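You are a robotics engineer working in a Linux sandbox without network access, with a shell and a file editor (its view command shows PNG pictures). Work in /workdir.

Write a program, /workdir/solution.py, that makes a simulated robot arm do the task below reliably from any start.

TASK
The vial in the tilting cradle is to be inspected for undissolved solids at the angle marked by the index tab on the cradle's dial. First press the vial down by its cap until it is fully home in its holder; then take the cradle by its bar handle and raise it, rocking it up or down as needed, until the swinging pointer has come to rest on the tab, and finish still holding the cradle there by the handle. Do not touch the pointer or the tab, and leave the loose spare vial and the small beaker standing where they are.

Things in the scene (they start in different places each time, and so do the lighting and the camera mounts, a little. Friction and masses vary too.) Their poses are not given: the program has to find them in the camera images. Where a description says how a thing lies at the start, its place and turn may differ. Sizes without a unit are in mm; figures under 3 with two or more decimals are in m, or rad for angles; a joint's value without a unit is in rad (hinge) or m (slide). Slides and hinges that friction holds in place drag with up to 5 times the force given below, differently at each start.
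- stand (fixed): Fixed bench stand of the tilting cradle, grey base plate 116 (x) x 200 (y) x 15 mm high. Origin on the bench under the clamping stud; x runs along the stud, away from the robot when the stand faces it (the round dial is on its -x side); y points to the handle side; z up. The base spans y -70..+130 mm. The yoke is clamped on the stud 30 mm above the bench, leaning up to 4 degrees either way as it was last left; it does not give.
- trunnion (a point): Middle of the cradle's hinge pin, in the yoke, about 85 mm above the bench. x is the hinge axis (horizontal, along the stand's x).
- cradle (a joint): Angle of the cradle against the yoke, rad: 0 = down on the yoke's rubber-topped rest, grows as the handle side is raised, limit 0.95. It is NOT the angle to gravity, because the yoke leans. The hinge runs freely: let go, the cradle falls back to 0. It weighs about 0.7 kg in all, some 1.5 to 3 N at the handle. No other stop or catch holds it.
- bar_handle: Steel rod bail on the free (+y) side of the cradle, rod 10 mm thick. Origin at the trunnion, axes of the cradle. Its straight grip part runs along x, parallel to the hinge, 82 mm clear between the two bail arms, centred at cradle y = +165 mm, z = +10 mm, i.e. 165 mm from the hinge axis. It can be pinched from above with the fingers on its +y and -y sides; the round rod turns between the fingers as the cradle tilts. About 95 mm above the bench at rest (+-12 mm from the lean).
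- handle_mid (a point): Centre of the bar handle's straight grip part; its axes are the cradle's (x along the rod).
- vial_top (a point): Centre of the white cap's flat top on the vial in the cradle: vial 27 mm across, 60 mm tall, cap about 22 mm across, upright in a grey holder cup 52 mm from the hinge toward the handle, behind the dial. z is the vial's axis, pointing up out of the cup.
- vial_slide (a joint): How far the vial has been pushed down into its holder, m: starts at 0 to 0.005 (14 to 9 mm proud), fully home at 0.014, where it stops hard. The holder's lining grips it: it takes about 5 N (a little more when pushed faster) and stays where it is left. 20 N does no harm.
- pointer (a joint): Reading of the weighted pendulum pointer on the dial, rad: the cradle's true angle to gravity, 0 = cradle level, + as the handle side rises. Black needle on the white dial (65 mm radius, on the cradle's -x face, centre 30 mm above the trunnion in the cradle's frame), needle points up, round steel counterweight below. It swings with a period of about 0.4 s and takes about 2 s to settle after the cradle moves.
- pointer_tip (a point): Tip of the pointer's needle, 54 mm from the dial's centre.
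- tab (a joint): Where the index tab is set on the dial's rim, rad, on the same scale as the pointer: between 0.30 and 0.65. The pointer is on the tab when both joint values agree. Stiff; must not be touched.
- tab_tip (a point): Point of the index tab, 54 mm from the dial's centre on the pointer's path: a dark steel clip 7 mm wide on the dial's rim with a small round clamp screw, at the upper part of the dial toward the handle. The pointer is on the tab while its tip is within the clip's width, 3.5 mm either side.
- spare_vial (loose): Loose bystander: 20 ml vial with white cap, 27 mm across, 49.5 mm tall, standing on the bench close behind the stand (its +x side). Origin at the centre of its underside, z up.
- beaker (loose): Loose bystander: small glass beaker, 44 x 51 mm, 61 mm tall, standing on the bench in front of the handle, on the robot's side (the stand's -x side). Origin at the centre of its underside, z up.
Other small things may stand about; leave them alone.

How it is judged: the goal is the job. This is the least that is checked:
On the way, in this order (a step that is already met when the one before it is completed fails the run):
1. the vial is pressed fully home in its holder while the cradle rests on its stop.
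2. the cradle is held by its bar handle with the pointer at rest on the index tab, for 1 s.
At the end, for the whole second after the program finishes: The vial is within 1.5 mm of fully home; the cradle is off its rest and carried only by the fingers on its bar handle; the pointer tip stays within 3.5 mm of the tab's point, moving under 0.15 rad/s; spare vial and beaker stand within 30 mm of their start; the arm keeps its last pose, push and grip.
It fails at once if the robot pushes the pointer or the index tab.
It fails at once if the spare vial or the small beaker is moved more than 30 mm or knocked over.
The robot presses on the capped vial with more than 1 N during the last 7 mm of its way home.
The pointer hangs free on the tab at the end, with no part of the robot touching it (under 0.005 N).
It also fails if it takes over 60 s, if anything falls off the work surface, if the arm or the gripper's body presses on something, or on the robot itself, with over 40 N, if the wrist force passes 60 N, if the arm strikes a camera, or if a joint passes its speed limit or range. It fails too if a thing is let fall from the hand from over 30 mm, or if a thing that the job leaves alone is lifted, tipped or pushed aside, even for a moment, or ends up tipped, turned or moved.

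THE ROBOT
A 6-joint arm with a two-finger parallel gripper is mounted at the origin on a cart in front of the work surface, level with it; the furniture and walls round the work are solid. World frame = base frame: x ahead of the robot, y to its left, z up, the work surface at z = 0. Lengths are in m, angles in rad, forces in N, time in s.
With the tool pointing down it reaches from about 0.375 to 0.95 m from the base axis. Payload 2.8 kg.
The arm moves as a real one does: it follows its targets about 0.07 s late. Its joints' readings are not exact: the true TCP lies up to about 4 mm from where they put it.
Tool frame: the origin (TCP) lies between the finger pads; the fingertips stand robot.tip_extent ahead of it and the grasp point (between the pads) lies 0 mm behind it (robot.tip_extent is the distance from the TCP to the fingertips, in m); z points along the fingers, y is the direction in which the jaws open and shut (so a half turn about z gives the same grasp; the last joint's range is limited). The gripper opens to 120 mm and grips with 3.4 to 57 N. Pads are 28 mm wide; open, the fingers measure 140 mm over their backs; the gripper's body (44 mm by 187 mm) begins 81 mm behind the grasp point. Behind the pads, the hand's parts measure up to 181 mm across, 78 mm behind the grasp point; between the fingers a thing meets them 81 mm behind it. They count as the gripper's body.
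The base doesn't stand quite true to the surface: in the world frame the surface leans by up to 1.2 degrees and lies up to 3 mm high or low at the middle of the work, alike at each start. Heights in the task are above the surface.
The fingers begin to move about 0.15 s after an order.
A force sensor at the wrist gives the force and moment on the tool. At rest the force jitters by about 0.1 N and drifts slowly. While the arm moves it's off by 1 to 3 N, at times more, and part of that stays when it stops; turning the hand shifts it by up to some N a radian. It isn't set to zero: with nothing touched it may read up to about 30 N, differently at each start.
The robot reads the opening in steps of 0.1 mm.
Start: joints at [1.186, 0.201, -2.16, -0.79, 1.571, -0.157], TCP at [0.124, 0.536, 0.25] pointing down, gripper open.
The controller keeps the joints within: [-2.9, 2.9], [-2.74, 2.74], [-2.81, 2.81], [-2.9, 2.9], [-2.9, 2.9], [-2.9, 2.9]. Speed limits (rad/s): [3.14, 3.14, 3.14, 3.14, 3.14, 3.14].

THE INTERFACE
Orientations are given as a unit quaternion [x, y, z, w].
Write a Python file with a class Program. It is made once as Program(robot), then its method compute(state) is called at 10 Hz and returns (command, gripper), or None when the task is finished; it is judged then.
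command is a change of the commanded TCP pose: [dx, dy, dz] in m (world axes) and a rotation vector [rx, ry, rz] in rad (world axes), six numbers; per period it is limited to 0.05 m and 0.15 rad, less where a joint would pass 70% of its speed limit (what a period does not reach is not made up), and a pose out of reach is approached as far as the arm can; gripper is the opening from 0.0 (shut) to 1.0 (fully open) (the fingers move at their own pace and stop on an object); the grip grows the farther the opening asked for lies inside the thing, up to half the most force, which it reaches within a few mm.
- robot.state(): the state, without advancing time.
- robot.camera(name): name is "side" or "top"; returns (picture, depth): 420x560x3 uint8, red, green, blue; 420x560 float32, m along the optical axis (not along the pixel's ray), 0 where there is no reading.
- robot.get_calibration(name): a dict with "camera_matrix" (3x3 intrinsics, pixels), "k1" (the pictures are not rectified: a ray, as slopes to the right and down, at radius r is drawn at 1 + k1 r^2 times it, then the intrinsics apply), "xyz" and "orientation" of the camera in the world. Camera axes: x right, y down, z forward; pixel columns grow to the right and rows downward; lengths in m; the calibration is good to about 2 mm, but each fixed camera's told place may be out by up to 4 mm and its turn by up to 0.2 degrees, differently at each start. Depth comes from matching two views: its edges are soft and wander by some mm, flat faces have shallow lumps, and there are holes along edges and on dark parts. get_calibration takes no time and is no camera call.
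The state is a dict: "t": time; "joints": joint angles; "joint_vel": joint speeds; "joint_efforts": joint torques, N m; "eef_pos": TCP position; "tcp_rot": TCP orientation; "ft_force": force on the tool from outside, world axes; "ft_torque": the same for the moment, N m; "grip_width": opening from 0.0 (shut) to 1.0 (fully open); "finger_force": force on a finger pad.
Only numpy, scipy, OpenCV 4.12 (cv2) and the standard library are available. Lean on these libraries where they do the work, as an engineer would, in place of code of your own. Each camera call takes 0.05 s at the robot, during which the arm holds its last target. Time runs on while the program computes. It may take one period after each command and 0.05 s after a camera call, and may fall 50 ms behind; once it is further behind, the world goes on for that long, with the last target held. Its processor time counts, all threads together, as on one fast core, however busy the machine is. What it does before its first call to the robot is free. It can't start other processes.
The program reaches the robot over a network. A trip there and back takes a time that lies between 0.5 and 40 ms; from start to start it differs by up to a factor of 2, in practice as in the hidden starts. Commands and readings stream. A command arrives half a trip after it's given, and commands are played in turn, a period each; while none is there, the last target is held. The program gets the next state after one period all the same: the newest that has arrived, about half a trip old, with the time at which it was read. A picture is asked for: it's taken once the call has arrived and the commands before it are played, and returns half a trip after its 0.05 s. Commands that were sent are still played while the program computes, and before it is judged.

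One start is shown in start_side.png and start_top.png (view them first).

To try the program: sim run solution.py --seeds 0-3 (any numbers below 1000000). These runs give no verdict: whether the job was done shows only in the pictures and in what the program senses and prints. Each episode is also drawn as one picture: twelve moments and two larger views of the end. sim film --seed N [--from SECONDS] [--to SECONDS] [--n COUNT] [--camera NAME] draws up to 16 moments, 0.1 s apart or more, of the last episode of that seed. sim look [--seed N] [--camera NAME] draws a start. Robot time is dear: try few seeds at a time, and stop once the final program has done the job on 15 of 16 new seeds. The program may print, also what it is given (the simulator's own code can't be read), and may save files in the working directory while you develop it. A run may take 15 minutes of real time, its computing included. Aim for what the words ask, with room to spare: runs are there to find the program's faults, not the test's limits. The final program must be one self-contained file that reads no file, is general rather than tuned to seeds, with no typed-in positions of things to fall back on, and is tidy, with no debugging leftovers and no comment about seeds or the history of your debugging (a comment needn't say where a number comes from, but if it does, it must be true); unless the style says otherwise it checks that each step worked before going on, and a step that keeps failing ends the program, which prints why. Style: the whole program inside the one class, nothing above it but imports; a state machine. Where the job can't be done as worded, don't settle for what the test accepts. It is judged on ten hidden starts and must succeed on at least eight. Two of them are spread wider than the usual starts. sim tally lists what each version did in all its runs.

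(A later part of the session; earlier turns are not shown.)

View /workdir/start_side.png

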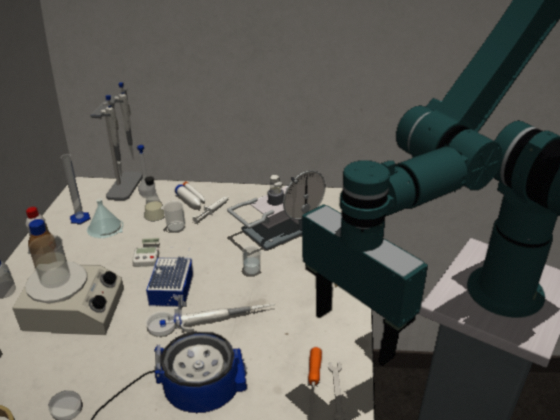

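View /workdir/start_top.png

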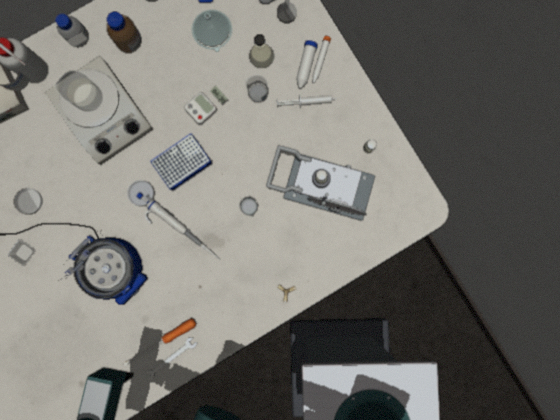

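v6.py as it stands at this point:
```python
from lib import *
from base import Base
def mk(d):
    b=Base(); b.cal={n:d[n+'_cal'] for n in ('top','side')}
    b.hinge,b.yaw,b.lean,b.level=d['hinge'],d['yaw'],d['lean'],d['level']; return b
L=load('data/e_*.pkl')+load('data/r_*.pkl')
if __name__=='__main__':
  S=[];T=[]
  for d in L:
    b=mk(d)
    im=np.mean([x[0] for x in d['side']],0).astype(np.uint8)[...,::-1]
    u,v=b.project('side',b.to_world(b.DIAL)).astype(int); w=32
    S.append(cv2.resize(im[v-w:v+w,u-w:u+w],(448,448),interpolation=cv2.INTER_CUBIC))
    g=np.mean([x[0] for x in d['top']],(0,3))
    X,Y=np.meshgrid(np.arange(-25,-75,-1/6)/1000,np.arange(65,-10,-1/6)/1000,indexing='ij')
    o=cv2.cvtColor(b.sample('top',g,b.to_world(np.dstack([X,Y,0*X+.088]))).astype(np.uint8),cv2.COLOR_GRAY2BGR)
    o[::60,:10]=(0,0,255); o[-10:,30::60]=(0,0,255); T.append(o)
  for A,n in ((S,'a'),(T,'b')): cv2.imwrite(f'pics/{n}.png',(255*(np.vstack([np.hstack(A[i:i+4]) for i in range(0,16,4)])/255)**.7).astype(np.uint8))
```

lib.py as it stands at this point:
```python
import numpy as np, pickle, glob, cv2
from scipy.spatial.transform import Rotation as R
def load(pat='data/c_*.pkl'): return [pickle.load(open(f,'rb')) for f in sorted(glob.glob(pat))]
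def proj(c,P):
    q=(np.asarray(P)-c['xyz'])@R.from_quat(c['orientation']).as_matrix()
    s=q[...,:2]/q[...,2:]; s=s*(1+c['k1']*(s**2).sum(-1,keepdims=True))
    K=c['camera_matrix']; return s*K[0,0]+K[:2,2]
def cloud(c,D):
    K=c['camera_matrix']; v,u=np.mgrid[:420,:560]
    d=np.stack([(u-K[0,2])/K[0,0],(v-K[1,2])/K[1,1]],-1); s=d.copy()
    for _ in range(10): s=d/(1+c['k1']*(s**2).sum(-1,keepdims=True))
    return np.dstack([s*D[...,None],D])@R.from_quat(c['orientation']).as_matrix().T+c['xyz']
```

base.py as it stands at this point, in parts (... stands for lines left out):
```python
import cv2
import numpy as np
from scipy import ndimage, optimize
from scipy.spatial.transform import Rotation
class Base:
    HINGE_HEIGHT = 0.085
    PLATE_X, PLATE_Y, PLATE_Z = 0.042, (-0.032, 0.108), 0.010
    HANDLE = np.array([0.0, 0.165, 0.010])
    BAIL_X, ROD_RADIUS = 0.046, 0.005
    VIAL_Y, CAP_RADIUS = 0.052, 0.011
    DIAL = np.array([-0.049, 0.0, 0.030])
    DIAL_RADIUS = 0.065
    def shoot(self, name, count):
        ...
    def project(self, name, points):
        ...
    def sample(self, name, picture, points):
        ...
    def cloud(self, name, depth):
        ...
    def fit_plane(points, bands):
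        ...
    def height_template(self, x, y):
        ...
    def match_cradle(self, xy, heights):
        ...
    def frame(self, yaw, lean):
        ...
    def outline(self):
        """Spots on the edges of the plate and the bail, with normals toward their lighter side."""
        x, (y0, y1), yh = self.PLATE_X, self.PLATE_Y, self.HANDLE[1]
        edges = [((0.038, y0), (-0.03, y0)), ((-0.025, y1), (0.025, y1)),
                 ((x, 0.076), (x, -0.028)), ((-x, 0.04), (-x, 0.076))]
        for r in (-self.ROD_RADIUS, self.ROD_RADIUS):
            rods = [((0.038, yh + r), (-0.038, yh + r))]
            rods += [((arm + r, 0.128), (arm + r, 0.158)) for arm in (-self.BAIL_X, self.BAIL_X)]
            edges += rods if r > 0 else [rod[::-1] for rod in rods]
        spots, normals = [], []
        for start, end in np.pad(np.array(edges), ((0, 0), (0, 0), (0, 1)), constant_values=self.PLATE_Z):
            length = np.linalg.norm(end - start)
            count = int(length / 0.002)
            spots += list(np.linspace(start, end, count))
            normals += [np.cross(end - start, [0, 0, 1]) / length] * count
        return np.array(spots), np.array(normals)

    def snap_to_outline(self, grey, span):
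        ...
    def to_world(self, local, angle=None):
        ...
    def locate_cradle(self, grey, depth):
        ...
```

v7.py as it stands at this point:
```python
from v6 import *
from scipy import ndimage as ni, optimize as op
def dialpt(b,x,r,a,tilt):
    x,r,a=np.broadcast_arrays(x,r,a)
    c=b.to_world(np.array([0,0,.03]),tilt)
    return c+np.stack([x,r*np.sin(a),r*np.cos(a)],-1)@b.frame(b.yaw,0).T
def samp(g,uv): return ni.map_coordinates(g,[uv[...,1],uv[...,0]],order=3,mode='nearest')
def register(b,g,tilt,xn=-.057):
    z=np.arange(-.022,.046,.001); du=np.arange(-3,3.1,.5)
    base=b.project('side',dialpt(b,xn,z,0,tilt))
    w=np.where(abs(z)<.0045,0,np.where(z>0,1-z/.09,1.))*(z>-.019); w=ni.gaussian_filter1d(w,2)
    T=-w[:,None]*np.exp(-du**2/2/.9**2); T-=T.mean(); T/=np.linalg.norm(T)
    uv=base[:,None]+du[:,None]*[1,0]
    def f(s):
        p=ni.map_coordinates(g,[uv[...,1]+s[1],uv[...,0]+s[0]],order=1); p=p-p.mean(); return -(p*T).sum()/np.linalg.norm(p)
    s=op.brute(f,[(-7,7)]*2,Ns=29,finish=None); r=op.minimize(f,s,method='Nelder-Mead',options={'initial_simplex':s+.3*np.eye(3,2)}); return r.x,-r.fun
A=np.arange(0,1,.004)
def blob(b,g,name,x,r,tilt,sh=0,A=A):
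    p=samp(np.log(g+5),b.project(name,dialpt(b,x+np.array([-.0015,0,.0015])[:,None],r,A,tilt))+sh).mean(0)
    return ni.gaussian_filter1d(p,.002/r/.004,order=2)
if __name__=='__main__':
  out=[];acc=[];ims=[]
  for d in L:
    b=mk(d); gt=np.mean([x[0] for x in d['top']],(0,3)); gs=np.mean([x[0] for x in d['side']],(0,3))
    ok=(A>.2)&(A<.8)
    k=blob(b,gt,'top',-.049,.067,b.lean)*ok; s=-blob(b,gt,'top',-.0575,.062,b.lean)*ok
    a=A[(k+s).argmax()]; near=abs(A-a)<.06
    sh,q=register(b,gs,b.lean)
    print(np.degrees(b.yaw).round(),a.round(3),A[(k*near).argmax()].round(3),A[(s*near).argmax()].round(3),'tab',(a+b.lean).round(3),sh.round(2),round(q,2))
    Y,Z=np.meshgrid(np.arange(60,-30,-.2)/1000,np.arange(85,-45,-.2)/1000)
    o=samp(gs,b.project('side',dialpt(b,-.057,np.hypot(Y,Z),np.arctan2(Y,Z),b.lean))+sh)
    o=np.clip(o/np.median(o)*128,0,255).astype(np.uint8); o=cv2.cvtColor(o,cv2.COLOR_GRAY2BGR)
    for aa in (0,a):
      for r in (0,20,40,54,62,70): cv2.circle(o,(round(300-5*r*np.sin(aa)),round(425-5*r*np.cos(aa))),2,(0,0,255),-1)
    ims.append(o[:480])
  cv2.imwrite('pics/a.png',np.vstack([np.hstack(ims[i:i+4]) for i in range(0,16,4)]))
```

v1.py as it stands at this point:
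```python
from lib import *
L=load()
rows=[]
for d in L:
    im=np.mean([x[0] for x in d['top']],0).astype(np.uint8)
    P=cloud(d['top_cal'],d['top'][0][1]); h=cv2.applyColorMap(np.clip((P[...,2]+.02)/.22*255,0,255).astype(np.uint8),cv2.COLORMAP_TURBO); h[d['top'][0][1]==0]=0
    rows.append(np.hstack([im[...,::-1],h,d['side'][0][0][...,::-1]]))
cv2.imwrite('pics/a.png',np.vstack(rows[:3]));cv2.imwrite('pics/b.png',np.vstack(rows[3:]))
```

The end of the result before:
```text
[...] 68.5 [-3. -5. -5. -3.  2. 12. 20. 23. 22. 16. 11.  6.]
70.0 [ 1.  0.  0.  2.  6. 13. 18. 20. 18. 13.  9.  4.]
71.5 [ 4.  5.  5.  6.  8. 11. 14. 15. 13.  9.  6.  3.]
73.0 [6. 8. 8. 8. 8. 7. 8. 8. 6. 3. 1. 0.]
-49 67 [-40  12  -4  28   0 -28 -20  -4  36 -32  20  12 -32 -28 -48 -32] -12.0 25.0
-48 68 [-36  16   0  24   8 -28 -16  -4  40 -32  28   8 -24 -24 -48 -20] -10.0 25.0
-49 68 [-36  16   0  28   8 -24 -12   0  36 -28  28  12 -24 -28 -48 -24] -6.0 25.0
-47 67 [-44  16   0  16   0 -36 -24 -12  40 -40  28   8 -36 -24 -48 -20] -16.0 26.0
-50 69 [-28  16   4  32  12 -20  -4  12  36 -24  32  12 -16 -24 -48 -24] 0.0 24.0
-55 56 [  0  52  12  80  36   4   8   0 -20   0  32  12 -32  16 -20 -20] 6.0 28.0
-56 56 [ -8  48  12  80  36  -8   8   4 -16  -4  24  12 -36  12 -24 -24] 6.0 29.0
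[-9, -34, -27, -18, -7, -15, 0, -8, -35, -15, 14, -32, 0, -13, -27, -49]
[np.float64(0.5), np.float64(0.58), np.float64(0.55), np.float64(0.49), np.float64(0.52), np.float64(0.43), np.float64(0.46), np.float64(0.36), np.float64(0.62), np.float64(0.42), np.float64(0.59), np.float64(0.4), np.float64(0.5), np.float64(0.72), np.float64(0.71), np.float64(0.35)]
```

```bash
cd /workdir; cat > solution.py <<'E'
import cv2
import numpy as np
from scipy import ndimage, optimize
from scipy.spatial.transform import Rotation


class Program:
    """Presses the vial home, then holds the cradle with its pointer on the index tab.

    A state machine: locate, press_vial, grip_handle, raise_cradle, align, hold; a step
    that fails leads to back_off, which starts over. Each state is a generator that
    yields one command per period and returns the next state, or None to finish.

    The pointer hangs plumb, so it is on the tab when the cradle's tilt to gravity equals
    the tab's setting. Each picture of the dial adds to a score over the possible settings.
    """

    # The cradle in its own frame: origin at the trunnion, x along the hinge, y to the handle.
    HINGE_HEIGHT = 0.085
    PLATE_X, PLATE_Y, PLATE_Z = 0.042, (-0.032, 0.108), 0.010
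    HANDLE = np.array([0.0, 0.165, 0.010])
    BAIL_X, ROD_RADIUS = 0.046, 0.005
    VIAL_Y = 0.052
    DIAL_X, DIAL_Z, DIAL_RADIUS = -0.050, 0.030, 0.065
    NEEDLE_X = -0.057
    # Parts of the tab as (x, radius on the dial, +1 if dark or -1 if bright).
    TAB_MARKS = {"top": ((-0.0490, 0.068, 1), (-0.0575, 0.063, -1)),
                 "side": ((-0.0495, 0.069, 1), (-0.0550, 0.056, 1))}
    SETTING_STEP = 0.004
    SETTINGS = np.arange(0.1, 0.85, SETTING_STEP)
    SETTING_RANGE = (0.25, 0.70)

    PERIOD = 0.1
    TIME_LIMIT = 57.0
    MAX_FAILURES = 3
    TRAVEL_HEIGHT = 0.17  # of the TCP above the trunnion
    MAX_OPENING = 0.120
    TOUCH_FORCE, MAX_PRESS_FORCE, MAX_CARRY_FORCE = 2.5, 33.0, 25.0
    STAY = np.zeros(6)

    def __init__(self, robot):
        self.robot = robot
        self.cal = {name: robot.get_calibration(name) for name in ("top", "side")}
        self.now = robot.state()
        self.start_pose = (self.tcp().copy(), Rotation.from_quat(self.now["tcp_rot"]))
        self.opening = self.MAX_OPENING
        self.force_zero = np.zeros(3)
        self.failures = 0
        self.cap_start = None
        self.vial_home = False
        self.holding = False
        self.state = self.locate()

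    def compute(self, state):
        self.now = state
        if state["t"] > self.TIME_LIMIT:
            print(f"Giving up: out of time in {self.state.__name__}.")
            return None
        while True:
            try:
                return next(self.state), self.opening / self.MAX_OPENING
            except StopIteration as finished:
                if finished.value is None:
                    return None
                self.state = finished.value()

    def fail(self, reason, retry):
        """The state to go on with after a failed step, or None if steps keep failing."""
        self.failures += 1
        if self.failures >= self.MAX_FAILURES:
            print(f"Giving up: {reason}.")
            return None
        print(f"Trying again: {reason}.")
        return retry

    # ---------------------------------------------------------------- states

    def locate(self):
        """Finds the cradle and the tab from above while the arm is out of the way."""
        yield self.STAY
        grey, depth = self.shoot("top", 4)
        if not self.find_cradle(grey, depth):
            return self.fail("the cradle was not found in the top view", self.locate)
        self.top_score = self.score_settings("top", grey, self.lean)
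        self.side_scores = []
        yield self.STAY
        return self.grip_handle if self.vial_home else self.press_vial

    def press_vial(self):
        """Pushes the cap down with shut fingers until the force rises clear of the lining's drag."""
        up = self.axes(self.lean)[:, 2]
        tip = self.robot.tip_extent
        self.opening = 0.0
        above = self.to_world([0, self.VIAL_Y, self.TRAVEL_HEIGHT], self.lean)
        near = self.to_world([0, self.VIAL_Y, self.cap_z + tip + 0.012], self.lean)
        yield from self.move(above, self.hand(self.lean), 0.3)
        if not (yield from self.move(near, self.hand(self.lean), 0.1)):
            return self.fail("the arm did not reach the vial", self.back_off)
        if not (yield from self.feel(-up, 0.024)):
            return self.fail("the vial's cap was not felt", self.back_off)
        if self.cap_start is None:
            self.cap_start = self.tcp() @ up

        depths, forces = [], []
        while not self.vial_home:
            force = self.force()
            depths.append(self.cap_start - self.tcp() @ up)
            forces.append(force @ up)
            stalled = len(depths) > 3 and depths[-1] - depths[-3] < 0.0003
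            if stalled and depths[-1] > 0.0075:
                sliding = np.array(forces[1:])[np.diff(depths) > 0.0002]
                drag = np.median(sliding) if len(sliding) else self.MAX_PRESS_FORCE
                self.vial_home = forces[-1] > np.clip(drag + 6.0, 12.0, self.MAX_PRESS_FORCE)
            if not self.vial_home:
                if forces[-1] > self.MAX_PRESS_FORCE + 2.0 or depths[-1] > 0.018:
                    return self.fail(f"the vial went in {depths[-1] * 1000:.0f} mm without seating", self.back_off)
                yield self.shift(-0.0004 * up + self.give_way(force - forces[-1] * up, 2.0, 3e-5))
        yield from self.wait(0.3)
        print(f"Vial home after {depths[-1] * 1000:.1f} mm; drag {drag:.0f} N, seated with {self.force() @ up:.0f} N.")
        yield from self.move(self.tcp() + 0.045 * up, self.hand(self.lean), 0.12)
        return self.grip_handle

    def grip_handle(self):
        """Feels for the top of the rod, then shuts the jaws on it, centring them by force."""
        _, across, up = self.axes(self.lean).T
        hand = self.hand(self.lean)
        rod = self.to_world(self.HANDLE, self.lean)
        reach = self.robot.tip_extent + self.ROD_RADIUS
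        self.opening = 0.0
        yield from self.move(rod + ((self.tcp() - rod) @ up) * up, hand, 0.2)
        if not (yield from self.move(rod + (reach + 0.011) * up, hand, 0.15)):
            return self.fail("the arm did not reach the handle", self.back_off)
        if not (yield from self.feel(-up, 0.022)):
            return self.fail("the handle was not felt", self.back_off)
        rod += ((self.tcp() - rod) @ up - reach) * up

        yield from self.move(rod + (reach + 0.006) * up, hand, 0.05)
        self.opening = 0.044
        yield from self.wait(0.7)
        self.tare()
        arrived = yield from self.move(rod, hand, 0.05)
        if not arrived or abs(self.force() @ up) > 8.0:
            return self.fail("the fingers did not pass beside the handle", self.back_off)
        self.tare()
        self.holding = True
        for self.opening in np.concatenate([np.linspace(0.032, 0.008, 20), np.zeros(8)]):
            yield self.shift(self.give_way((self.force() @ across) * across, 1.0, 1e-4))
        if not self.rod_in_jaws():
            return self.fail("the jaws did not shut on the rod", self.back_off)
        # From here on the hinge is placed by the arm's own readings, not by the camera.
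        self.hinge += self.tcp() - self.to_world(self.HANDLE, self.lean)
        return self.raise_cradle

    def raise_cradle(self):
        """Raises the handle in stages, reading the dial from the side at each."""
        for stages_left in range(6, 0, -1):
            tilt = self.tilt()
            if not (yield from self.swing(tilt + (self.best_setting() - tilt) / stages_left)):
                return self.fail("the handle slipped or jammed on the way up", self.back_off)
            self.read_dial()
        return self.align

    def align(self):
        """Rocks the cradle to the best estimate of the tab's setting."""
        for _ in range(4):
            if abs(self.best_setting() - self.tilt()) < 0.006:
                return self.hold
            if not (yield from self.swing(self.best_setting())):
                break
        return self.fail("the cradle could not be brought to the tab's angle", self.back_off)

    def hold(self):
        """Lets the pointer settle and checks that it rests on the tab."""
        yield from self.wait(2.0)
        needle = []
        for _ in range(3):
            needle.append(self.read_dial(keep=not needle))
            yield self.STAY
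        if not self.rod_in_jaws():
            return self.fail("the handle slipped out of the jaws", self.back_off)
        if None in needle:
            return self.fail("the pointer cannot be seen, so the tilt held is unconfirmed", self.hold)
        if np.ptp(needle) > 0.03:
            return self.fail("the pointer is still swinging", self.hold)
        offset = self.peak(np.mean(self.side_scores, axis=0)) - self.tilt()
        if abs(offset) > 0.04:
            return self.fail(f"the side view puts the tab {offset:+.3f} rad from the pointer", self.align)
        yield from self.wait(1.2)
        print(f"Holding at {self.tilt():.3f} rad; the side view puts the tab {offset:+.3f} rad from the pointer.")
        return None

    def back_off(self):
        """Sets the cradle down, lets go and clears the top camera's view."""
        if self.holding:
            if self.rod_in_jaws():
                yield from self.swing(self.lean)
            self.holding = False
            self.opening = 0.044
            yield from self.wait(0.7)
        clear = np.append(self.tcp()[:2], max(self.tcp()[2], self.hinge[2] + self.TRAVEL_HEIGHT))
        yield from self.move(clear, Rotation.from_quat(self.now["tcp_rot"]), 0.2)
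        yield from self.move(*self.start_pose, 0.35)
        return self.locate

    # ---------------------------------------------------------------- motion

    def tcp(self):
        return self.now["eef_pos"]

    def tare(self):
        self.force_zero = self.now["ft_force"].copy()

    def force(self):
        return self.now["ft_force"] - self.force_zero

    def rod_in_jaws(self):
        width = self.now["grip_width"] * self.MAX_OPENING
        return abs(width - 2 * self.ROD_RADIUS) < 0.003 and self.now["finger_force"] > 10.0

    def hand(self, tilt):
        """Tool square to the cradle, jaws across the rod, turned so the last joint stays in range."""
        sign = 1.0 if self.axes(tilt)[:2, 0] @ self.hinge[:2] > 0 else -1.0
        return Rotation.from_matrix(self.axes(tilt) * [sign, -sign, -1.0])

    def tilt(self):
        """The cradle's angle to gravity, from where the hand holds its handle."""
        _, y, z = (self.tcp() - self.hinge) @ self.axes(0.0)
        return np.arctan2(z, y) - np.arctan2(self.HANDLE[2], self.HANDLE[1])

    @staticmethod
    def shift(step):
        return np.append(step, np.zeros(3))

    @staticmethod
    def give_way(force, deadband, gain):
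        """A small step along the part of a force that exceeds the deadband."""
        size = np.linalg.norm(force)
        return force / max(size, deadband) * min(gain * max(size - deadband, 0.0), 0.001)

    def ease(self, duration):
        """Shares of the way, one per period, that start and stop gently."""
        count = int(np.ceil(max(duration, 0.3) / self.PERIOD))
        return (1 - np.cos(np.linspace(0, np.pi, count + 1))) / 2

    def wait(self, duration):
        for _ in range(round(duration / self.PERIOD)):
            yield self.STAY

    def move(self, goal, rotation, speed):
        """Moves the TCP to a pose, curving round the robot's base; tells whether it arrived."""
        ends = np.array([[np.hypot(x, y), np.arctan2(y, x), z] for x, y, z in (self.tcp(), goal)])
        turn = (rotation * Rotation.from_quat(self.now["tcp_rot"]).inv()).as_rotvec()
        shares = self.ease(np.pi / 2 * max(np.linalg.norm(goal - self.tcp()) / speed, np.linalg.norm(turn)))
        radius, bearing, height = (ends[0] + shares[:, None] * (ends[1] - ends[0])).T
        path = np.column_stack([radius * np.cos(bearing), radius * np.sin(bearing), height])
        for step, share in zip(np.diff(path, axis=0), np.diff(shares)):
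            yield np.append(step, share * turn)
        yield from self.wait(0.4)
        return np.linalg.norm(goal - self.tcp()) < 0.004

    def feel(self, direction, distance):
        """Creeps along a direction until the fingers touch; tells whether they did."""
        self.tare()
        for _ in range(round(distance / 0.0007)):
            yield self.shift(0.0007 * direction)
            if -self.force() @ direction > self.TOUCH_FORCE:
                return True
        return False

    def swing(self, goal):
        """Carries the handle round the hinge, turning the hand with it so the rod does not roll.

        Tells whether the rod stayed in the jaws and moved freely.
        """
        start = self.tilt()
        tilts = start + (goal - start) * self.ease(abs(goal - start) / 0.15)
        for before, after in zip(tilts, tilts[1:]):
            if not self.rod_in_jaws() or np.linalg.norm(self.force()) > self.MAX_CARRY_FORCE:
                return False
            hinge_axis, radial, _ = self.axes(after).T
            step = self.to_world(self.HANDLE, after) - self.to_world(self.HANDLE, before)
            step += self.give_way((self.force() @ radial) * radial, 5.0, 5e-5)
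            yield np.append(step, (after - before) * hinge_axis)
        yield from self.wait(0.4)
        return True

    # ---------------------------------------------------------------- cameras

    def shoot(self, name, count):
        """Mean grey picture and mean depth (0 where there is none) of several frames."""
        pictures, depths = map(np.array, zip(*[self.robot.camera(name) for _ in range(count)]))
        return pictures.mean(axis=(0, 3)), depths.sum(axis=0) / np.maximum((depths > 0).sum(axis=0), 1)

    def project(self, name, points):
        cal = self.cal[name]
        local = (points - cal["xyz"]) @ Rotation.from_quat(cal["orientation"]).as_matrix()
        ray = local[..., :2] / local[..., 2:]
        ray = ray * (1 + cal["k1"] * (ray ** 2).sum(axis=-1, keepdims=True))
        return ray * np.diag(cal["camera_matrix"])[:2] + cal["camera_matrix"][:2, 2]

    def cloud(self, name, depth):
        cal = self.cal[name]
        rows, cols = np.nonzero(depth)
        pixels = np.column_stack([cols, rows]).astype(float)[:, None]
        rays = cv2.undistortPoints(pixels, cal["camera_matrix"], np.array([cal["k1"], 0, 0, 0]))[:, 0]
        local = np.column_stack([rays, np.ones(len(rays))]) * depth[rows, cols, None]
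        return Rotation.from_quat(cal["orientation"]).apply(local) + cal["xyz"]

    @staticmethod
    def sample(picture, pixels):
        return ndimage.map_coordinates(picture, [pixels[..., 1], pixels[..., 0]], order=1, mode="nearest")

    # ---------------------------------------------------------------- finding the cradle

    def axes(self, tilt):
        """The cradle's axes, as columns, at a tilt to gravity."""
        return (self.level * Rotation.from_euler("ZX", [self.yaw, tilt])).as_matrix()

    def to_world(self, local, tilt):
        return self.hinge + np.asarray(local) @ self.axes(tilt).T

    def find_cradle(self, grey, depth):
        """Sets the resting cradle's pose and the cap's height; tells whether the fit is sound."""
        points = self.cloud("top", depth)
        reach = np.hypot(points[:, 0], points[:, 1])
        points = points[(reach > 0.28) & (reach < 0.95)]
        bench = self.fit_plane(points[abs(points[:, 2]) < 0.025][::7], (0.01, 0.005, 0.003, 0.003))
        self.level = Rotation.align_vectors([[-bench[0], -bench[1], 1.0]], [[0, 0, 1.0]])[0]
        heights = points[:, 2] - points[:, :2] @ bench[:2] - bench[2]
        raised = (heights > 0.05) & (heights < 0.22)
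        points = points[raised]
        likeness, xy, self.yaw = self.match_relief(points[:, :2], heights[raised])
        if likeness < 0.85:
            return False
        self.hinge = np.append(xy, xy @ bench[:2] + bench[2] + self.HINGE_HEIGHT)

        local = (points - self.hinge) @ self.axes(0.0)
        x, y, _ = local.T
        plate = (x > -0.028) & (x < 0.033) & (y > -0.022) & (y < 0.098) & (np.hypot(x, y - self.VIAL_Y) > 0.032)
        _, slope, height = self.fit_plane(local[plate], (0.005, 0.003, 0.003))
        self.lean = np.arctan(slope)
        self.hinge[2] += height - self.PLATE_Z
        for span in (0.007, 0.004, 0.003):
            matched = self.snap_to_outline(grey, span)

        x, y, z = ((points - self.hinge) @ self.axes(self.lean)).T
        cap = z[np.hypot(x, y - self.VIAL_Y) < 0.006]
        if matched < 0.35 or len(cap) < 3:
            return False
        self.cap_z = np.median(cap)
        return 0.06 < self.cap_z < 0.10

    @staticmethod
    def fit_plane(points, bands):
        """(a, b, c) of z = a x + b y + c, refitted to the points within each band in turn."""
        design = np.column_stack([points[:, :2], np.ones(len(points))])
        keep = np.ones(len(points), bool)
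        for band in bands:
            plane = np.linalg.lstsq(design[keep], points[keep, 2], rcond=None)[0]
            keep = abs(design @ plane - points[:, 2]) < band
        return plane

    def model_relief(self, x, y):
        """Height above the bench of the level cradle's plate, bail, vial and dial."""
        rod, handle_y = self.ROD_RADIUS, self.HANDLE[1]
        plate = (abs(x) < self.PLATE_X) & (y > self.PLATE_Y[0]) & (y < self.PLATE_Y[1])
        bail = (abs(x) < self.BAIL_X + rod) & (y > self.PLATE_Y[1]) & (y < handle_y + rod)
        bail &= (abs(x) > self.BAIL_X - rod) | (y > handle_y - rod)
        dial = (abs(x - self.DIAL_X) < 0.004) & (abs(y) < self.DIAL_RADIUS)
        height = np.where(plate | bail, self.HINGE_HEIGHT + self.PLATE_Z, 0.0)
        height[np.hypot(x, y - self.VIAL_Y) < 0.015] = 0.16
        height[dial] = 0.105 + np.sqrt(self.DIAL_RADIUS ** 2 - y[dial] ** 2)
        return height

    def match_relief(self, xy, heights):
        """Likeness, trunnion place and yaw of the model's best match to the height map."""
        cell, half, middle, floor = 0.004, 36, 0.055, 0.05

        def soften(relief):
            return cv2.GaussianBlur(np.clip(relief - floor, 0, 0.15).astype(np.float32), (0, 0), 1.0) + 0.002

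        corner = xy.min(axis=0) - half * cell
        index = np.round((xy - corner) / cell).astype(int)
        scene = np.zeros(index.max(axis=0) + half + 1)
        np.maximum.at(scene, tuple(index.T), heights)
        scene = soften(scene)
        gx, gy = np.mgrid[-half:half + 1, -half:half + 1] * cell
        matches = []
        for yaw in np.radians(np.arange(-180, 180, 4)):
            c, s = np.cos(yaw), np.sin(yaw)
            model = soften(self.model_relief(c * gx + s * gy, c * gy - s * gx + middle))
            _, likeness, _, (col, row) = cv2.minMaxLoc(cv2.matchTemplate(scene, model, cv2.TM_CCORR_NORMED))
            centre = corner + (np.array([row, col]) + half) * cell
            matches.append((likeness, centre - middle * np.array([-s, c]), yaw))
        return max(matches, key=lambda match: match[0])

    def outline(self):
        """Spots on the edges of the plate and the bail, with normals toward their lighter side."""
        x, (y0, y1), handle_y = self.PLATE_X, self.PLATE_Y, self.HANDLE[1]
        edges = [((0.038, y0), (-0.03, y0)), ((-0.025, y1), (0.025, y1)),
                 ((x, -0.028), (x, 0.076)), ((-x, 0.076), (-x, 0.04))]
        edges[:2] = [edge[::-1] for edge in edges[:2]]
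        for side in (-self.ROD_RADIUS, self.ROD_RADIUS):
            rods = [((-0.038, handle_y + side), (0.038, handle_y + side))]
            rods += [((arm + side, 0.158), (arm + side, 0.128)) for arm in (-self.BAIL_X, self.BAIL_X)]
            edges += rods if side > 0 else [rod[::-1] for rod in rods]
        spots, normals = [], []
        for start, end in np.pad(np.array(edges), ((0, 0), (0, 0), (0, 1)), constant_values=self.PLATE_Z):
            length = np.linalg.norm(end - start)
            count = int(length / 0.002)
            spots += list(np.linspace(start, end, count))
            normals += [np.cross([0, 0, 1], end - start) / length] * count
        return np.array(spots), np.array(normals)

    def snap_to_outline(self, grey, span):
        """Fits the pose to the picture's edges within a span; returns the share of spots matched."""
        spots, normals = self.outline()
        offsets = np.arange(-span - 0.001, span + 0.0011, 0.00025)
        probes = self.to_world(spots[:, None] + offsets[:, None] * normals[:, None], self.lean)
        profiles = self.sample(grey, self.project("top", probes))
        rise = ndimage.gaussian_filter1d(profiles, 4, axis=1, order=1, mode="nearest")
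        edge = offsets[rise.argmax(axis=1)]
        found = (rise.max(axis=1) > 0.4) & (abs(edge) < span)
        if found.sum() < 20:
            return 0.0
        design = np.column_stack([normals[:, :2], np.cross(spots, normals)[:, 2]])[found]
        fit = optimize.least_squares(lambda p: design @ p - edge[found], np.zeros(3), loss="cauchy", f_scale=0.0007)
        self.hinge = self.to_world([fit.x[0], fit.x[1], 0.0], self.lean)
        self.yaw += fit.x[2]
        return np.sum(abs(fit.fun) < 0.0015) / len(spots)

    # ---------------------------------------------------------------- reading the dial

    def dial_pixels(self, name, tilt, x, radius, angle):
        """Pixels of points on the dial; the angle runs from plumb toward the handle."""
        x, radius, angle = np.broadcast_arrays(x, radius, angle)
        local = np.stack([x, radius * np.sin(angle), radius * np.cos(angle)], axis=-1)
        return self.project(name, self.to_world([0, 0, self.DIAL_Z], tilt) + local @ self.axes(0.0).T)

    def score_settings(self, name, grey, tilt, shift=0.0):
        """How strongly the tab's parts stand out from the rim at each possible setting."""
        light = np.log(grey + 5.0)
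        score = 0.0
        for x, radius, sign in self.TAB_MARKS[name]:
            xs = x + np.array([[-0.0015], [0.0], [0.0015]])
            rim = self.sample(light, self.dial_pixels(name, tilt, xs, radius, self.SETTINGS - tilt) + shift).mean(axis=0)
            score += sign * ndimage.gaussian_filter1d(rim, 0.0022 / radius / self.SETTING_STEP, order=2)
        return score

    def peak(self, score):
        allowed = (self.SETTINGS > self.SETTING_RANGE[0]) & (self.SETTINGS < self.SETTING_RANGE[1])
        return self.SETTINGS[allowed][score[allowed].argmax()]

    def best_setting(self):
        return self.peak(self.top_score + np.sum(self.side_scores, axis=0) / (len(self.side_scores) + 1))

    def read_dial(self, keep=True):
        """Scores the settings in a side picture, placed by its needle.

        Returns the needle's angle from plumb, or None if the needle is not seen.
        """
        tilt = self.tilt()
        grey, _ = self.shoot("side", 1)
        along, across = np.arange(-0.022, 0.046, 0.001), np.arange(-3.0, 3.1, 0.5)
        darkness = np.where((abs(along) < 0.0045) | (along < -0.019), 0.0, 1 - np.maximum(along, 0) / 0.09)
        model = -np.outer(ndimage.gaussian_filter1d(darkness, 2), np.exp(-0.5 * (across / 0.9) ** 2))

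        def strip(angle):
            return self.dial_pixels("side", tilt, self.NEEDLE_X, along, angle)[:, None] + across[:, None] * [1, 0]

        def misfit(pixels):
            patch = self.sample(grey, pixels).astype(np.float32)
            return -float(cv2.matchTemplate(patch, model.astype(np.float32), cv2.TM_CCOEFF_NORMED)[0, 0])

        plumb = strip(0.0)
        rough = optimize.brute(lambda shift: misfit(plumb + shift), [(-9, 9)] * 2, Ns=19, finish=None)
        fit = optimize.minimize(lambda shift: misfit(plumb + shift), rough, method="Nelder-Mead",
                                options={"initial_simplex": rough + 0.5 * np.eye(3, 2), "xatol": 0.02})
        if fit.fun > -0.7:
            return None
        if keep:
            self.side_scores.append(self.score_settings("side", grey, tilt, fit.x))
        return optimize.minimize_scalar(lambda angle: misfit(strip(angle) + fit.x), bounds=(-0.15, 0.15),
                                        method="bounded", options={"xatol": 0.001}).x
E
python3 - <<'E'
s=open('/workdir/solution.py').read()
s=s.replace("""        edges = [((0.038, y0), (-0.03, y0)), ((-0.025, y1), (0.025, y1)),""","""        edges = [((-0.03, y0), (0.038, y0)), ((0.025, y1), (-0.025, y1)),""").replace("        edges[:2] = [edge[::-1] for edge in edges[:2]]\n","")
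open('/workdir/solution.py','w').write(s)
E
cat > dbg_tail.py <<'E'

import pickle,time
_P=Program
class Program(_P):
    def __init__(s,r):
        s.rec={'side':[],'log':[]}; super().__init__(r)
    def shoot(s,n,c):
        g,D=super().shoot(n,c)
        if n=='top': s.rec['top']=(g.astype(np.float32),D)
        else: s.rec['side'].append((g.astype(np.float32),s.tilt()))
        return g,D
    def find_cradle(s,g,D):
        ok=super().find_cradle(g,D); s.rec['hinge0']=s.hinge.copy(); return ok
    def compute(s,st):
        o=super().compute(st)
        s.rec['log'].append((st['t'],s.state.__name__,st['eef_pos'],s.force(),st['grip_width'],st['finger_force'],st['joints']))
        if o is None:
            s.rec.update(cal=s.cal,hinge=s.hinge,yaw=s.yaw,lean=s.lean,level=s.level,tilt=s.tilt())
            print('yaw',np.degrees(s.yaw).round(),'lean',round(s.lean,3),'top',s.peak(s.top_score).round(3),'side',[int(1000*(s.peak(x)-s.peak(s.top_score))) for x in s.side_scores],'dh',((s.hinge-s.rec['hinge0'])@s.axes(0)*1000).round(1),'F',(s.force()@s.axes(s.tilt())).round(1))
            pickle.dump(s.rec,open('/workdir/data/f_%d.pkl'%time.time_ns(),'wb'))
        return o
E
cat > t1.py <<'E'
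from v6 import *
from solution import Program
import time
class Fake:
    tip_extent=.011
    def __init__(s,d): s.d=d; s.i=0
    def camera(s,n): s.i+=1; return s.d[n][s.i%len(s.d[n])]
    def get_calibration(s,n): return s.d[n+'_cal']
    def state(s): return {'eef_pos':np.zeros(3),'tcp_rot':[0,0,0,1]}
for d in L:
    p=Program(Fake(d)); g,D=p.shoot('top',4); ok=p.find_cradle(g,D); p.top_score=p.score_settings('top',g,p.lean); p.side_scores=[]
    p.now={'eef_pos':p.to_world(p.HANDLE,p.lean)}; t=time.process_time(); a=p.read_dial()
    print(ok,((p.hinge-d['hinge'])*1e3).round(1),round(p.yaw-d['yaw'],3),p.peak(p.top_score).round(3),p.peak(p.side_scores[0]).round(3),p.best_setting().round(3),round(a,3),round(time.process_time()-t,3))
E
python3 t1.py
```

```text
True [ 0.  -0.1 -0.6] -0.0 0.468 0.448 0.456 0.002 0.126
True [-0.1  0.2  0.3] 0.008 0.608 0.636 0.616 0.002 0.113
True [ 0.  -0.  -0.2] 0.0 0.552 0.56 0.556 0.01 0.117
True [ 0.1 -0.1 -0.3] 0.002 0.42 0.456 0.44 -0.01 0.12
True [ 0.1 -0.  -0. ] 0.002 0.456 0.48 0.464 -0.015 0.115
True [ 0.1  0.1 -0.1] 0.001 0.436 0.42 0.428 0.003 0.116
True [0.1 0.2 0.1] -0.0 0.544 0.552 0.548 -0.002 0.114
True [ 0.1  0.1 -0.8] 0.001 0.404 0.404 0.404 0.007 0.115
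True [-0.1  0.   0.3] -0.0 0.56 0.604 0.572 0.004 0.111
True [-0.3  0.1  0.1] -0.016 0.452 0.456 0.456 -0.004 0.118
True [-0.1 -0.   0.3] -0.001 0.592 0.636 0.604 -0.046 0.118
True [ 0.  -0.  -0.6] 0.0 0.38 0.392 0.388 0.003 0.116
True [-0.  -0.1 -0.1] 0.0 0.504 0.492 0.5 0.009 0.116
True [ 0.1 -0.  -0.5] 0.001 0.68 0.664 0.668 -0.006 0.116
True [-0.  -0.1  0.6] 0.0 0.652 0.62 0.636 0.002 0.117
True [-0.1  0.2  0. ] -0.002 0.368 0.352 0.36 -0.0 0.114
```

```bash
cd /workdir; sed -i 's/SETTING_RANGE = (0.25, 0.70)/SETTING_RANGE = (0.23, 0.72)/' solution.py; cat solution.py dbg_tail.py > dbg.py; sim run dbg.py --seeds 6-9
```

```text
seed 6: ran (34.12 s, 0.72 s of it while the program computed)
  peaks (forces smoothed over 0.04 s; joint_speed as a share of its limit): {'wrist_N': 23.6, 'joint_speed': 0.2}
  printed:
    Vial home after 10.8 mm; drag 12 N, seated with 22 N.
    Holding at 0.540 rad; the side view puts the tab +0.012 rad from the pointer.
    yaw 1.0 lean 0.084 top 0.532 side [24, 24, 20, 12, 28, 20, 16] dh [1.7 3.3 0.1] F [ 4.  -4.3 -1.7]
seed 7: ran (34.37 s, 0.72 s of it while the program computed)
  peaks (forces smoothed over 0.04 s; joint_speed as a share of its limit): {'wrist_N': 17.36, 'joint_speed': 0.17}
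  printed:
    Vial home after 14.1 mm; drag 5 N, seated with 15 N.
    Holding at 0.573 rad; the side view puts the tab +0.019 rad from the pointer.
    yaw -35.0 lean -0.052 top 0.556 side [36, 40, 48, 44, 28, 28, 32] dh [0.2 0.8 5.3] F [ 5.  -5.6 -1.1]
seed 8: ran (32.5 s, 0.75 s of it while the program computed)
  peaks (forces smoothed over 0.04 s; joint_speed as a share of its limit): {'wrist_N': 21.43, 'joint_speed': 0.17}
  printed:
    Vial home after 11.9 mm; drag 12 N, seated with 20 N.
    Holding at 0.452 rad; the side view puts the tab +0.000 rad from the pointer.
    yaw -17.0 lean 0.057 top 0.448 side [16, 12, -12, 8, -4, 8, 4] dh [1.2 4.  4. ] F [ 3.2 -3.6 -1.3]
seed 9: ran (33.15 s, 0.69 s of it while the program computed)
  peaks (forces smoothed over 0.04 s; joint_speed as a share of its limit): {'wrist_N': 22.28, 'joint_speed': 0.18}
  printed:
    Vial home after 9.8 mm; drag 12 N, seated with 21 N.
    Holding at 0.604 rad; the side view puts the tab +0.036 rad from the pointer.
    yaw 14.0 lean 0.009 top 0.596 side [56, 52, 28, 36, 24, 64, 64] dh [0.6 1.1 4.1] F [ 9.4 -6.1 -1.3]
seed 6 drawn, picture: /workdir/pics/film_26_6.png
seed 7 drawn, picture: /workdir/pics/film_26_7.png
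seed 8 drawn, picture: /workdir/pics/film_26_8.png
seed 9 drawn, picture: /workdir/pics/film_26_9.png
4 run
```

```bash
cd /workdir; python3 - <<'E'
s=open('solution.py').read()
s=s.replace("""            hinge_axis, radial, _ = self.axes(after).T
""","""            hinge_axis, _, tangent = self.axes(after).T
""").replace("self.give_way((self.force() @ radial) * radial, 5.0, 5e-5)","self.give_way(self.force() - (self.force() @ tangent) * tangent, 4.0, 3e-5)")
open('solution.py','w').write(s)
E
cat solution.py dbg_tail.py > dbg.py; sim run dbg.py --seeds 10-17 | grep -v drawn
cat > v9.py <<'E'
from lib import *
from solution import Program
from scipy import ndimage as ni, optimize as op
def mk(d):
    p=Program.__new__(Program); p.cal=d['cal']; p.hinge=d['hinge0']; p.yaw=d['yaw']; p.lean=d['lean']; p.level=d['level']; return p
def reg(p,g,t):
    p.tilt=lambda:t; p.shoot=lambda n,c:(g,0); out=[]
    p.score_settings=lambda n,g,t,s=0:out.append(s); p.side_scores=[]
    p.read_dial(); del p.score_settings; return out[0]
F=load('data/f_*.pkl'); D=[]
for d in F:
    p=mk(d); top=p.peak(p.score_settings('top',d['top'][0],p.lean)); p.hinge=d['hinge']
    fr=[(g,t,reg(p,g,t)) for g,t in d['side'][:7]]
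    v=(p.cal['side']['xyz']-p.hinge)@p.axes(0)
    D.append((p,top,fr,v[1]/-v[0],d))
D.sort(key=lambda x:x[3])
if __name__=='__main__':
  ims=[]
  for p,top,fr,k,d in D:
    Y,Z=np.meshgrid(np.arange(22,-22,-.2)/1000,np.arange(84,35,-.2)/1000)
    f=lambda g,t,s:ni.map_coordinates(g,(p.dial_pixels('side',t,-.057,np.hypot(Y,Z),np.arctan2(Y,Z)+top-t)+s).transpose(2,0,1)[::-1],order=3)
    col=[]
    for o in (np.median([f(*x) for x in fr[:5]],0),f(*fr[-1])):
        o=np.clip(o/np.median(o[150:])*128,0,255).astype(np.uint8); o=cv2.cvtColor(o,cv2.COLOR_GRAY2BGR)
        for r in (40,54,62,70,78): cv2.circle(o,(110,420-5*r),1,(0,0,255),-1)
        cv2.putText(o,'%.2f'%k,(5,235),0,.5,(0,255,255)); col.append(o)
    ims.append(np.vstack(col))
  while len(ims)%6: ims.append(ims[0]*0)
  cv2.imwrite('pics/a.png',np.vstack([np.hstack(ims[i:i+6]) for i in range(0,len(ims),6)]))
E
python3 v9.py
```

View /workdir/pics/a.png

```text
seed 10: ran (30.72 s, 0.72 s of it while the program computed)
  peaks (forces smoothed over 0.04 s; joint_speed as a share of its limit): {'wrist_N': 21.44, 'joint_speed': 0.18}
  printed:
    Vial home after 10.7 mm; drag 12 N, seated with 20 N.
    Holding at 0.389 rad; the side view puts the tab +0.015 rad from the pointer.
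    yaw -9.0 lean 0.021 top 0.38 side [20, 24, 32, 16, 4, 32, 24] dh [0.8 1.1 5.1] F [-5.7  2.6 -1.3]
seed 11: ran (34.8 s, 0.75 s of it while the program computed)
  peaks (forces smoothed over 0.04 s; joint_speed as a share of its limit): {'wrist_N': 23.87, 'joint_speed': 0.16}
  printed:
    Vial home after 13.8 mm; drag 12 N, seated with 22 N.
    Holding at 0.630 rad; the side view puts the tab -0.010 rad from the pointer.
    yaw -28.0 lean -0.047 top 0.644 side [-32, -28, -20, -20, -20, -16, -16] dh [-0.1  6.3  2.9] F [-4.2 -8.  -1.6]
seed 12: ran (33.88 s, 0.73 s of it while the program computed)
  peaks (forces smoothed over 0.04 s; joint_speed as a share of its limit): {'wrist_N': 20.62, 'joint_speed': 0.16}
  printed:
    Vial home after 10.7 mm; drag 11 N, seated with 19 N.
    Holding at 0.389 rad; the side view puts the tab +0.011 rad from the pointer.
    yaw -32.0 lean -0.019 top 0.372 side [16, 16, 32, 36, 36, 28, 28] dh [ 0.4 -0.3  3.8] F [-7.9 -0.6 -1.6]
seed 13: ran (58.4 s, 0.73 s of it while the program computed)
  peaks (forces smoothed over 0.04 s; joint_speed as a share of its limit): {'wrist_N': 21.3, 'joint_speed': 0.16}
  printed:
    Vial home after 11.0 mm; drag 12 N, seated with 20 N.
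    Trying again: the cradle could not be brought to the tab's angle.
    Giving up: out of time in grip_handle.
    yaw -14.0 lean -0.045 top 0.66 side [] dh [0. 0. 0.] F [ 0.1  0.1 -0.2]
seed 14: ran (32.87 s, 0.67 s of it while the program computed)
  peaks (forces smoothed over 0.04 s; joint_speed as a share of its limit): {'wrist_N': 22.38, 'joint_speed': 0.19}
  printed:
    Vial home after 10.3 mm; drag 12 N, seated with 21 N.
    Holding at 0.502 rad; the side view puts the tab +0.006 rad from the pointer.
    yaw 0.0 lean 0.016 top 0.5 side [-24, -28, 32, 28, 20, 32, 32] dh [ 1.1 -1.7  0.2] F [-1.3  5.5 -1. ]
seed 15: ran (32.56 s, 0.73 s of it while the program computed)
  peaks (forces smoothed over 0.04 s; joint_speed as a share of its limit): {'wrist_N': 22.38, 'joint_speed': 0.17}
  printed:
    Vial home after 10.5 mm; drag 12 N, seated with 20 N.
    Holding at 0.364 rad; the side view puts the tab +0.000 rad from the pointer.
    yaw -49.0 lean 0.022 top 0.364 side [-16, 4, -4, 0, 8, 0, 0] dh [-0.1  1.3  2.8] F [-5.8  0.4 -0.9]
seed 16: ran (30.97 s, 0.72 s of it while the program computed)
  peaks (forces smoothed over 0.04 s; joint_speed as a share of its limit): {'wrist_N': 23.25, 'joint_speed': 0.18}
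  printed:
    Vial home after 9.8 mm; drag 12 N, seated with 21 N.
    Holding at 0.325 rad; the side view puts the tab +0.011 rad from the pointer.
    yaw 14.0 lean 0.021 top 0.32 side [20, 16, 8, 0, 12, 16, 16] dh [0.5 5.1 3.9] F [-5.7 -2.1 -1.7]
seed 17: ran (33.38 s, 0.73 s of it while the program computed)
  peaks (forces smoothed over 0.04 s; joint_speed as a share of its limit): {'wrist_N': 20.05, 'joint_speed': 0.17}
  printed:
    Vial home after 12.0 mm; drag 9 N, seated with 18 N.
    Holding at 0.462 rad; the side view puts the tab -0.006 rad from the pointer.
    yaw -13.0 lean -0.019 top 0.464 side [-4, -16, -4, -12, -12, -8, -4] dh [0.8 1.7 4. ] F [ 0.1  5.4 -0.7]
8 run
```

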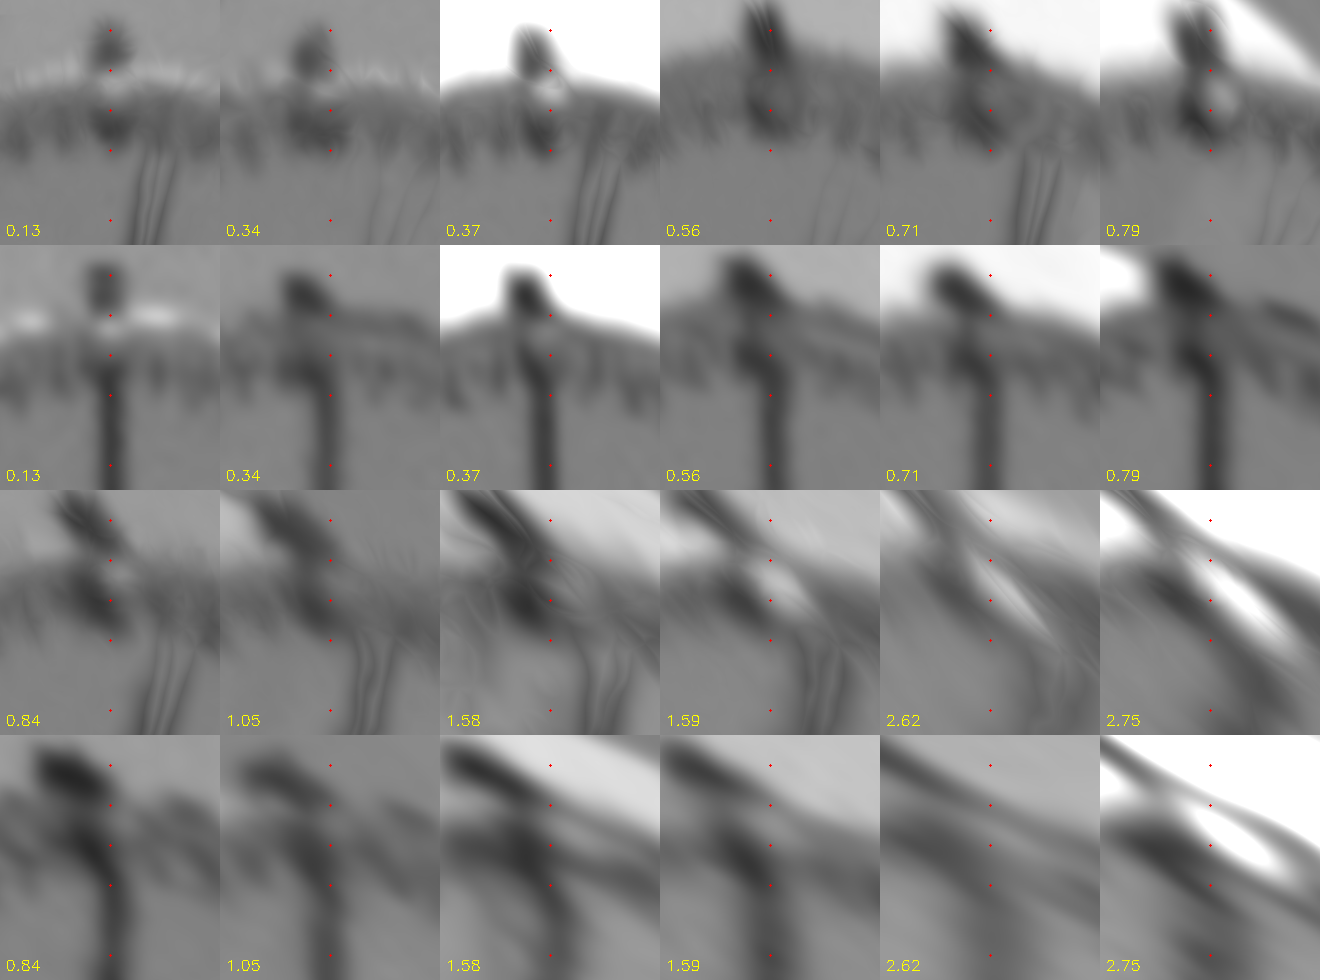

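```bash
cd /workdir; cat > v10.py <<'E'
from v9 import *
np.set_printoptions(linewidth=220,suppress=True,precision=1)
for p,top,fr,k,d in D:
    if d['log'][-1][0]>55:
        for l in d['log']:
            if l[1]=='align': print(round(l[0],1),(l[2]*1000),l[3])
D=[x for x in D if x[4]['log'][-1][0]<55]
print('k',np.array([x[3] for x in D]))
def res(marks,sl=slice(0,7)):
    e=[]
    for p,top,fr,k,d in D:
        p.TAB_MARKS={'side':marks,'top':Program.TAB_MARKS['top']}
        e.append(p.peak(np.mean([p.score_settings('side',*x) for x in fr[sl]],0))-top)
    return np.array(e)*1000
for r in (.067,.068,.069,.070):
  for x in (-.0465,-.048,-.0495):
    e=res(((x,r,1),)); print(x,r,e,e.mean().round(),e.std().round())
for r in (.056,.058):
  for x in (-.053,-.054,-.055):
    e=res(((x,r,1),),slice(0,4)); print(x,r,e,e.mean().round(),e.std().round())
for m in Program.TAB_MARKS['top']:
    e=[]
    for p,top,fr,k,d in D:
        p.hinge=d['hinge0']; p.TAB_MARKS={'top':(m,)}; e.append(p.peak(p.score_settings('top',d['top'][0],p.lean))-top)
    print('top',m,np.array(e)*1000)
E
python3 v10.py
```

```text
30.8 [609.1 285.4 198.1] [-3.7 -4.9 -4.5]
31.0 [609.1 285.4 198.1] [-3.7 -4.8 -4.5]
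31.1 [609.1 285.4 198.1] [-3.5 -5.  -4.7]
31.2 [609.1 285.4 198.1] [-3.8 -4.5 -4.4]
31.3 [609.1 285.4 198.1] [-4.1 -4.4 -3.9]
31.4 [609.1 285.4 198.1] [-4.2 -4.3 -4. ]
31.5 [609.1 285.4 198.1] [-4.  -4.  -3.9]
31.6 [609.1 285.4 198.1] [-4.  -4.1 -4. ]
31.7 [609.1 285.4 198.1] [-4.2 -4.1 -3.9]
31.8 [609.1 285.4 198.1] [-4.6 -3.2 -3.2]
31.9 [609.2 285.4 198.1] [-5.1 -2.2 -2.3]
32.0 [609.2 285.4 198.1] [-5.  -2.  -2.1]
32.1 [609.2 285.4 198.1] [-5.4 -1.8 -1.9]
32.2 [609.2 285.3 198.1] [-5.3 -1.5 -1.7]
32.3 [609.2 285.4 198.1] [-5.3 -1.6 -2. ]
32.4 [609.2 285.4 198.1] [-5.3 -1.7 -2. ]
32.5 [609.2 285.4 198.1] [-5.8 -1.3 -1.1]
32.6 [609.2 285.6 197.8] [-4.  -1.2 -0.7]
32.7 [609.3 286.1 197.2] [-2.9 -0.6  0.4]
32.8 [609.4 286.5 196.7] [-2.6 -0.6 -0.7]
32.9 [609.4 286.8 196.4] [-2.7 -1.  -0.1]
33.0 [609.5 286.9 196.2] [-2.5 -0.9 -0.4]
33.1 [609.5 287.  196.1] [-2.7 -0.7 -0.8]
33.2 [609.5 287.  196.1] [-2.6 -0.8 -1. ]
33.3 [609.5 287.  196.1] [-2.  -1.7 -1.5]
33.4 [609.4 287.  196.1] [-1.6 -2.7 -2.3]
33.5 [609.4 287.1 196.1] [-1.1 -3.8 -2.9]
33.6 [609.4 287.1 196.1] [-0.7 -3.9 -3.6]
k [0.1 0.3 0.4 0.6 0.7 0.8 1.  1.6 1.6 2.6 2.8]
-0.0465 0.067 [ -4.  28.  12. -36. -20. -32.  -4. -28. -12.  24. -20.] -8.0 21.0
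-0.048 0.067 [  0.  32.  16. -36. -12. -32.   0. -20.  -8.  24. -16.] -5.0 21.0
-0.0495 0.067 [  4.  36.  20. -32.  -8. -24.   0. -20.  -8.  20. -16.] -3.0 20.0
-0.0465 0.068 [ -4.  28.  16. -32. -12. -20.   4. -24.   4.  36.   0.] -0.0 20.0
-0.048 0.068 [  0.  32.  20. -32.  -8. -20.  12.  -8.   8.  40.   0.] 4.0 20.0
-0.0495 0.068 [  0.  36.  24. -28.   0. -20.  16.  -4.   8.  36.   0.] 6.0 20.0
-0.0465 0.069 [ -4.  28.  20. -28.  -8. -12.   8. -16.  16.  44.  16.] 6.0 20.0
-0.048 0.069 [  0.  32.  20. -28.   0.  -8.  24.  -4.  24.  52.  20.] 12.0 21.0
-0.0495 0.069 [  0.  36.  24. -24.   4.  -8.  28.   8.  24.  48.  16.] 14.0 20.0
-0.0465 0.07 [  0.  28.  20. -24.  -4.  -4.  12.  -8.  24.  56.  28.] 12.0 21.0
-0.048 0.07 [  0.  32.  24. -24.   4.   4.  28.   4.  36.  60.  36.] 19.0 22.0
-0.0495 0.07 [  0.  36.  28. -20.  12.   4.  36.  16.  40.  60.  36.] 23.0 22.0
-0.053 0.056 [ -4.  84.  36.   4.  20.  -4.   0. -40.   0.   0. -28.] 6.0 31.0
-0.054 0.056 [ -4.  76.  32.   0.  20.  -8.   4. -28.   8.  12. -24.] 8.0 27.0
-0.055 0.056 [ -4.  64.  32.  -4.  16.  -8.  12. -16.  12.  20. -16.] 10.0 23.0
-0.053 0.058 [  4. 100.  56.  12.  28.  12.  12. -28.  16.  12.   8.] 21.0 31.0
-0.054 0.058 [  0.  96.  48.  16.  36.  16.  24. -16.  24.  32.  12.] 26.0 28.0
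-0.055 0.058 [-4. 92. 44. 12. 36. 16. 28. -4. 32. 40. 16.] 28.0 26.0
top (-0.049, 0.068, 1) [  0.   4.   0. -16.   0.   0.  12.   4.  12.   4.   4.]
top (-0.0575, 0.063, -1) [  0. -12.   4.  36.   0.  -4.  -8.  -4.  -8. -12. -12.]
```

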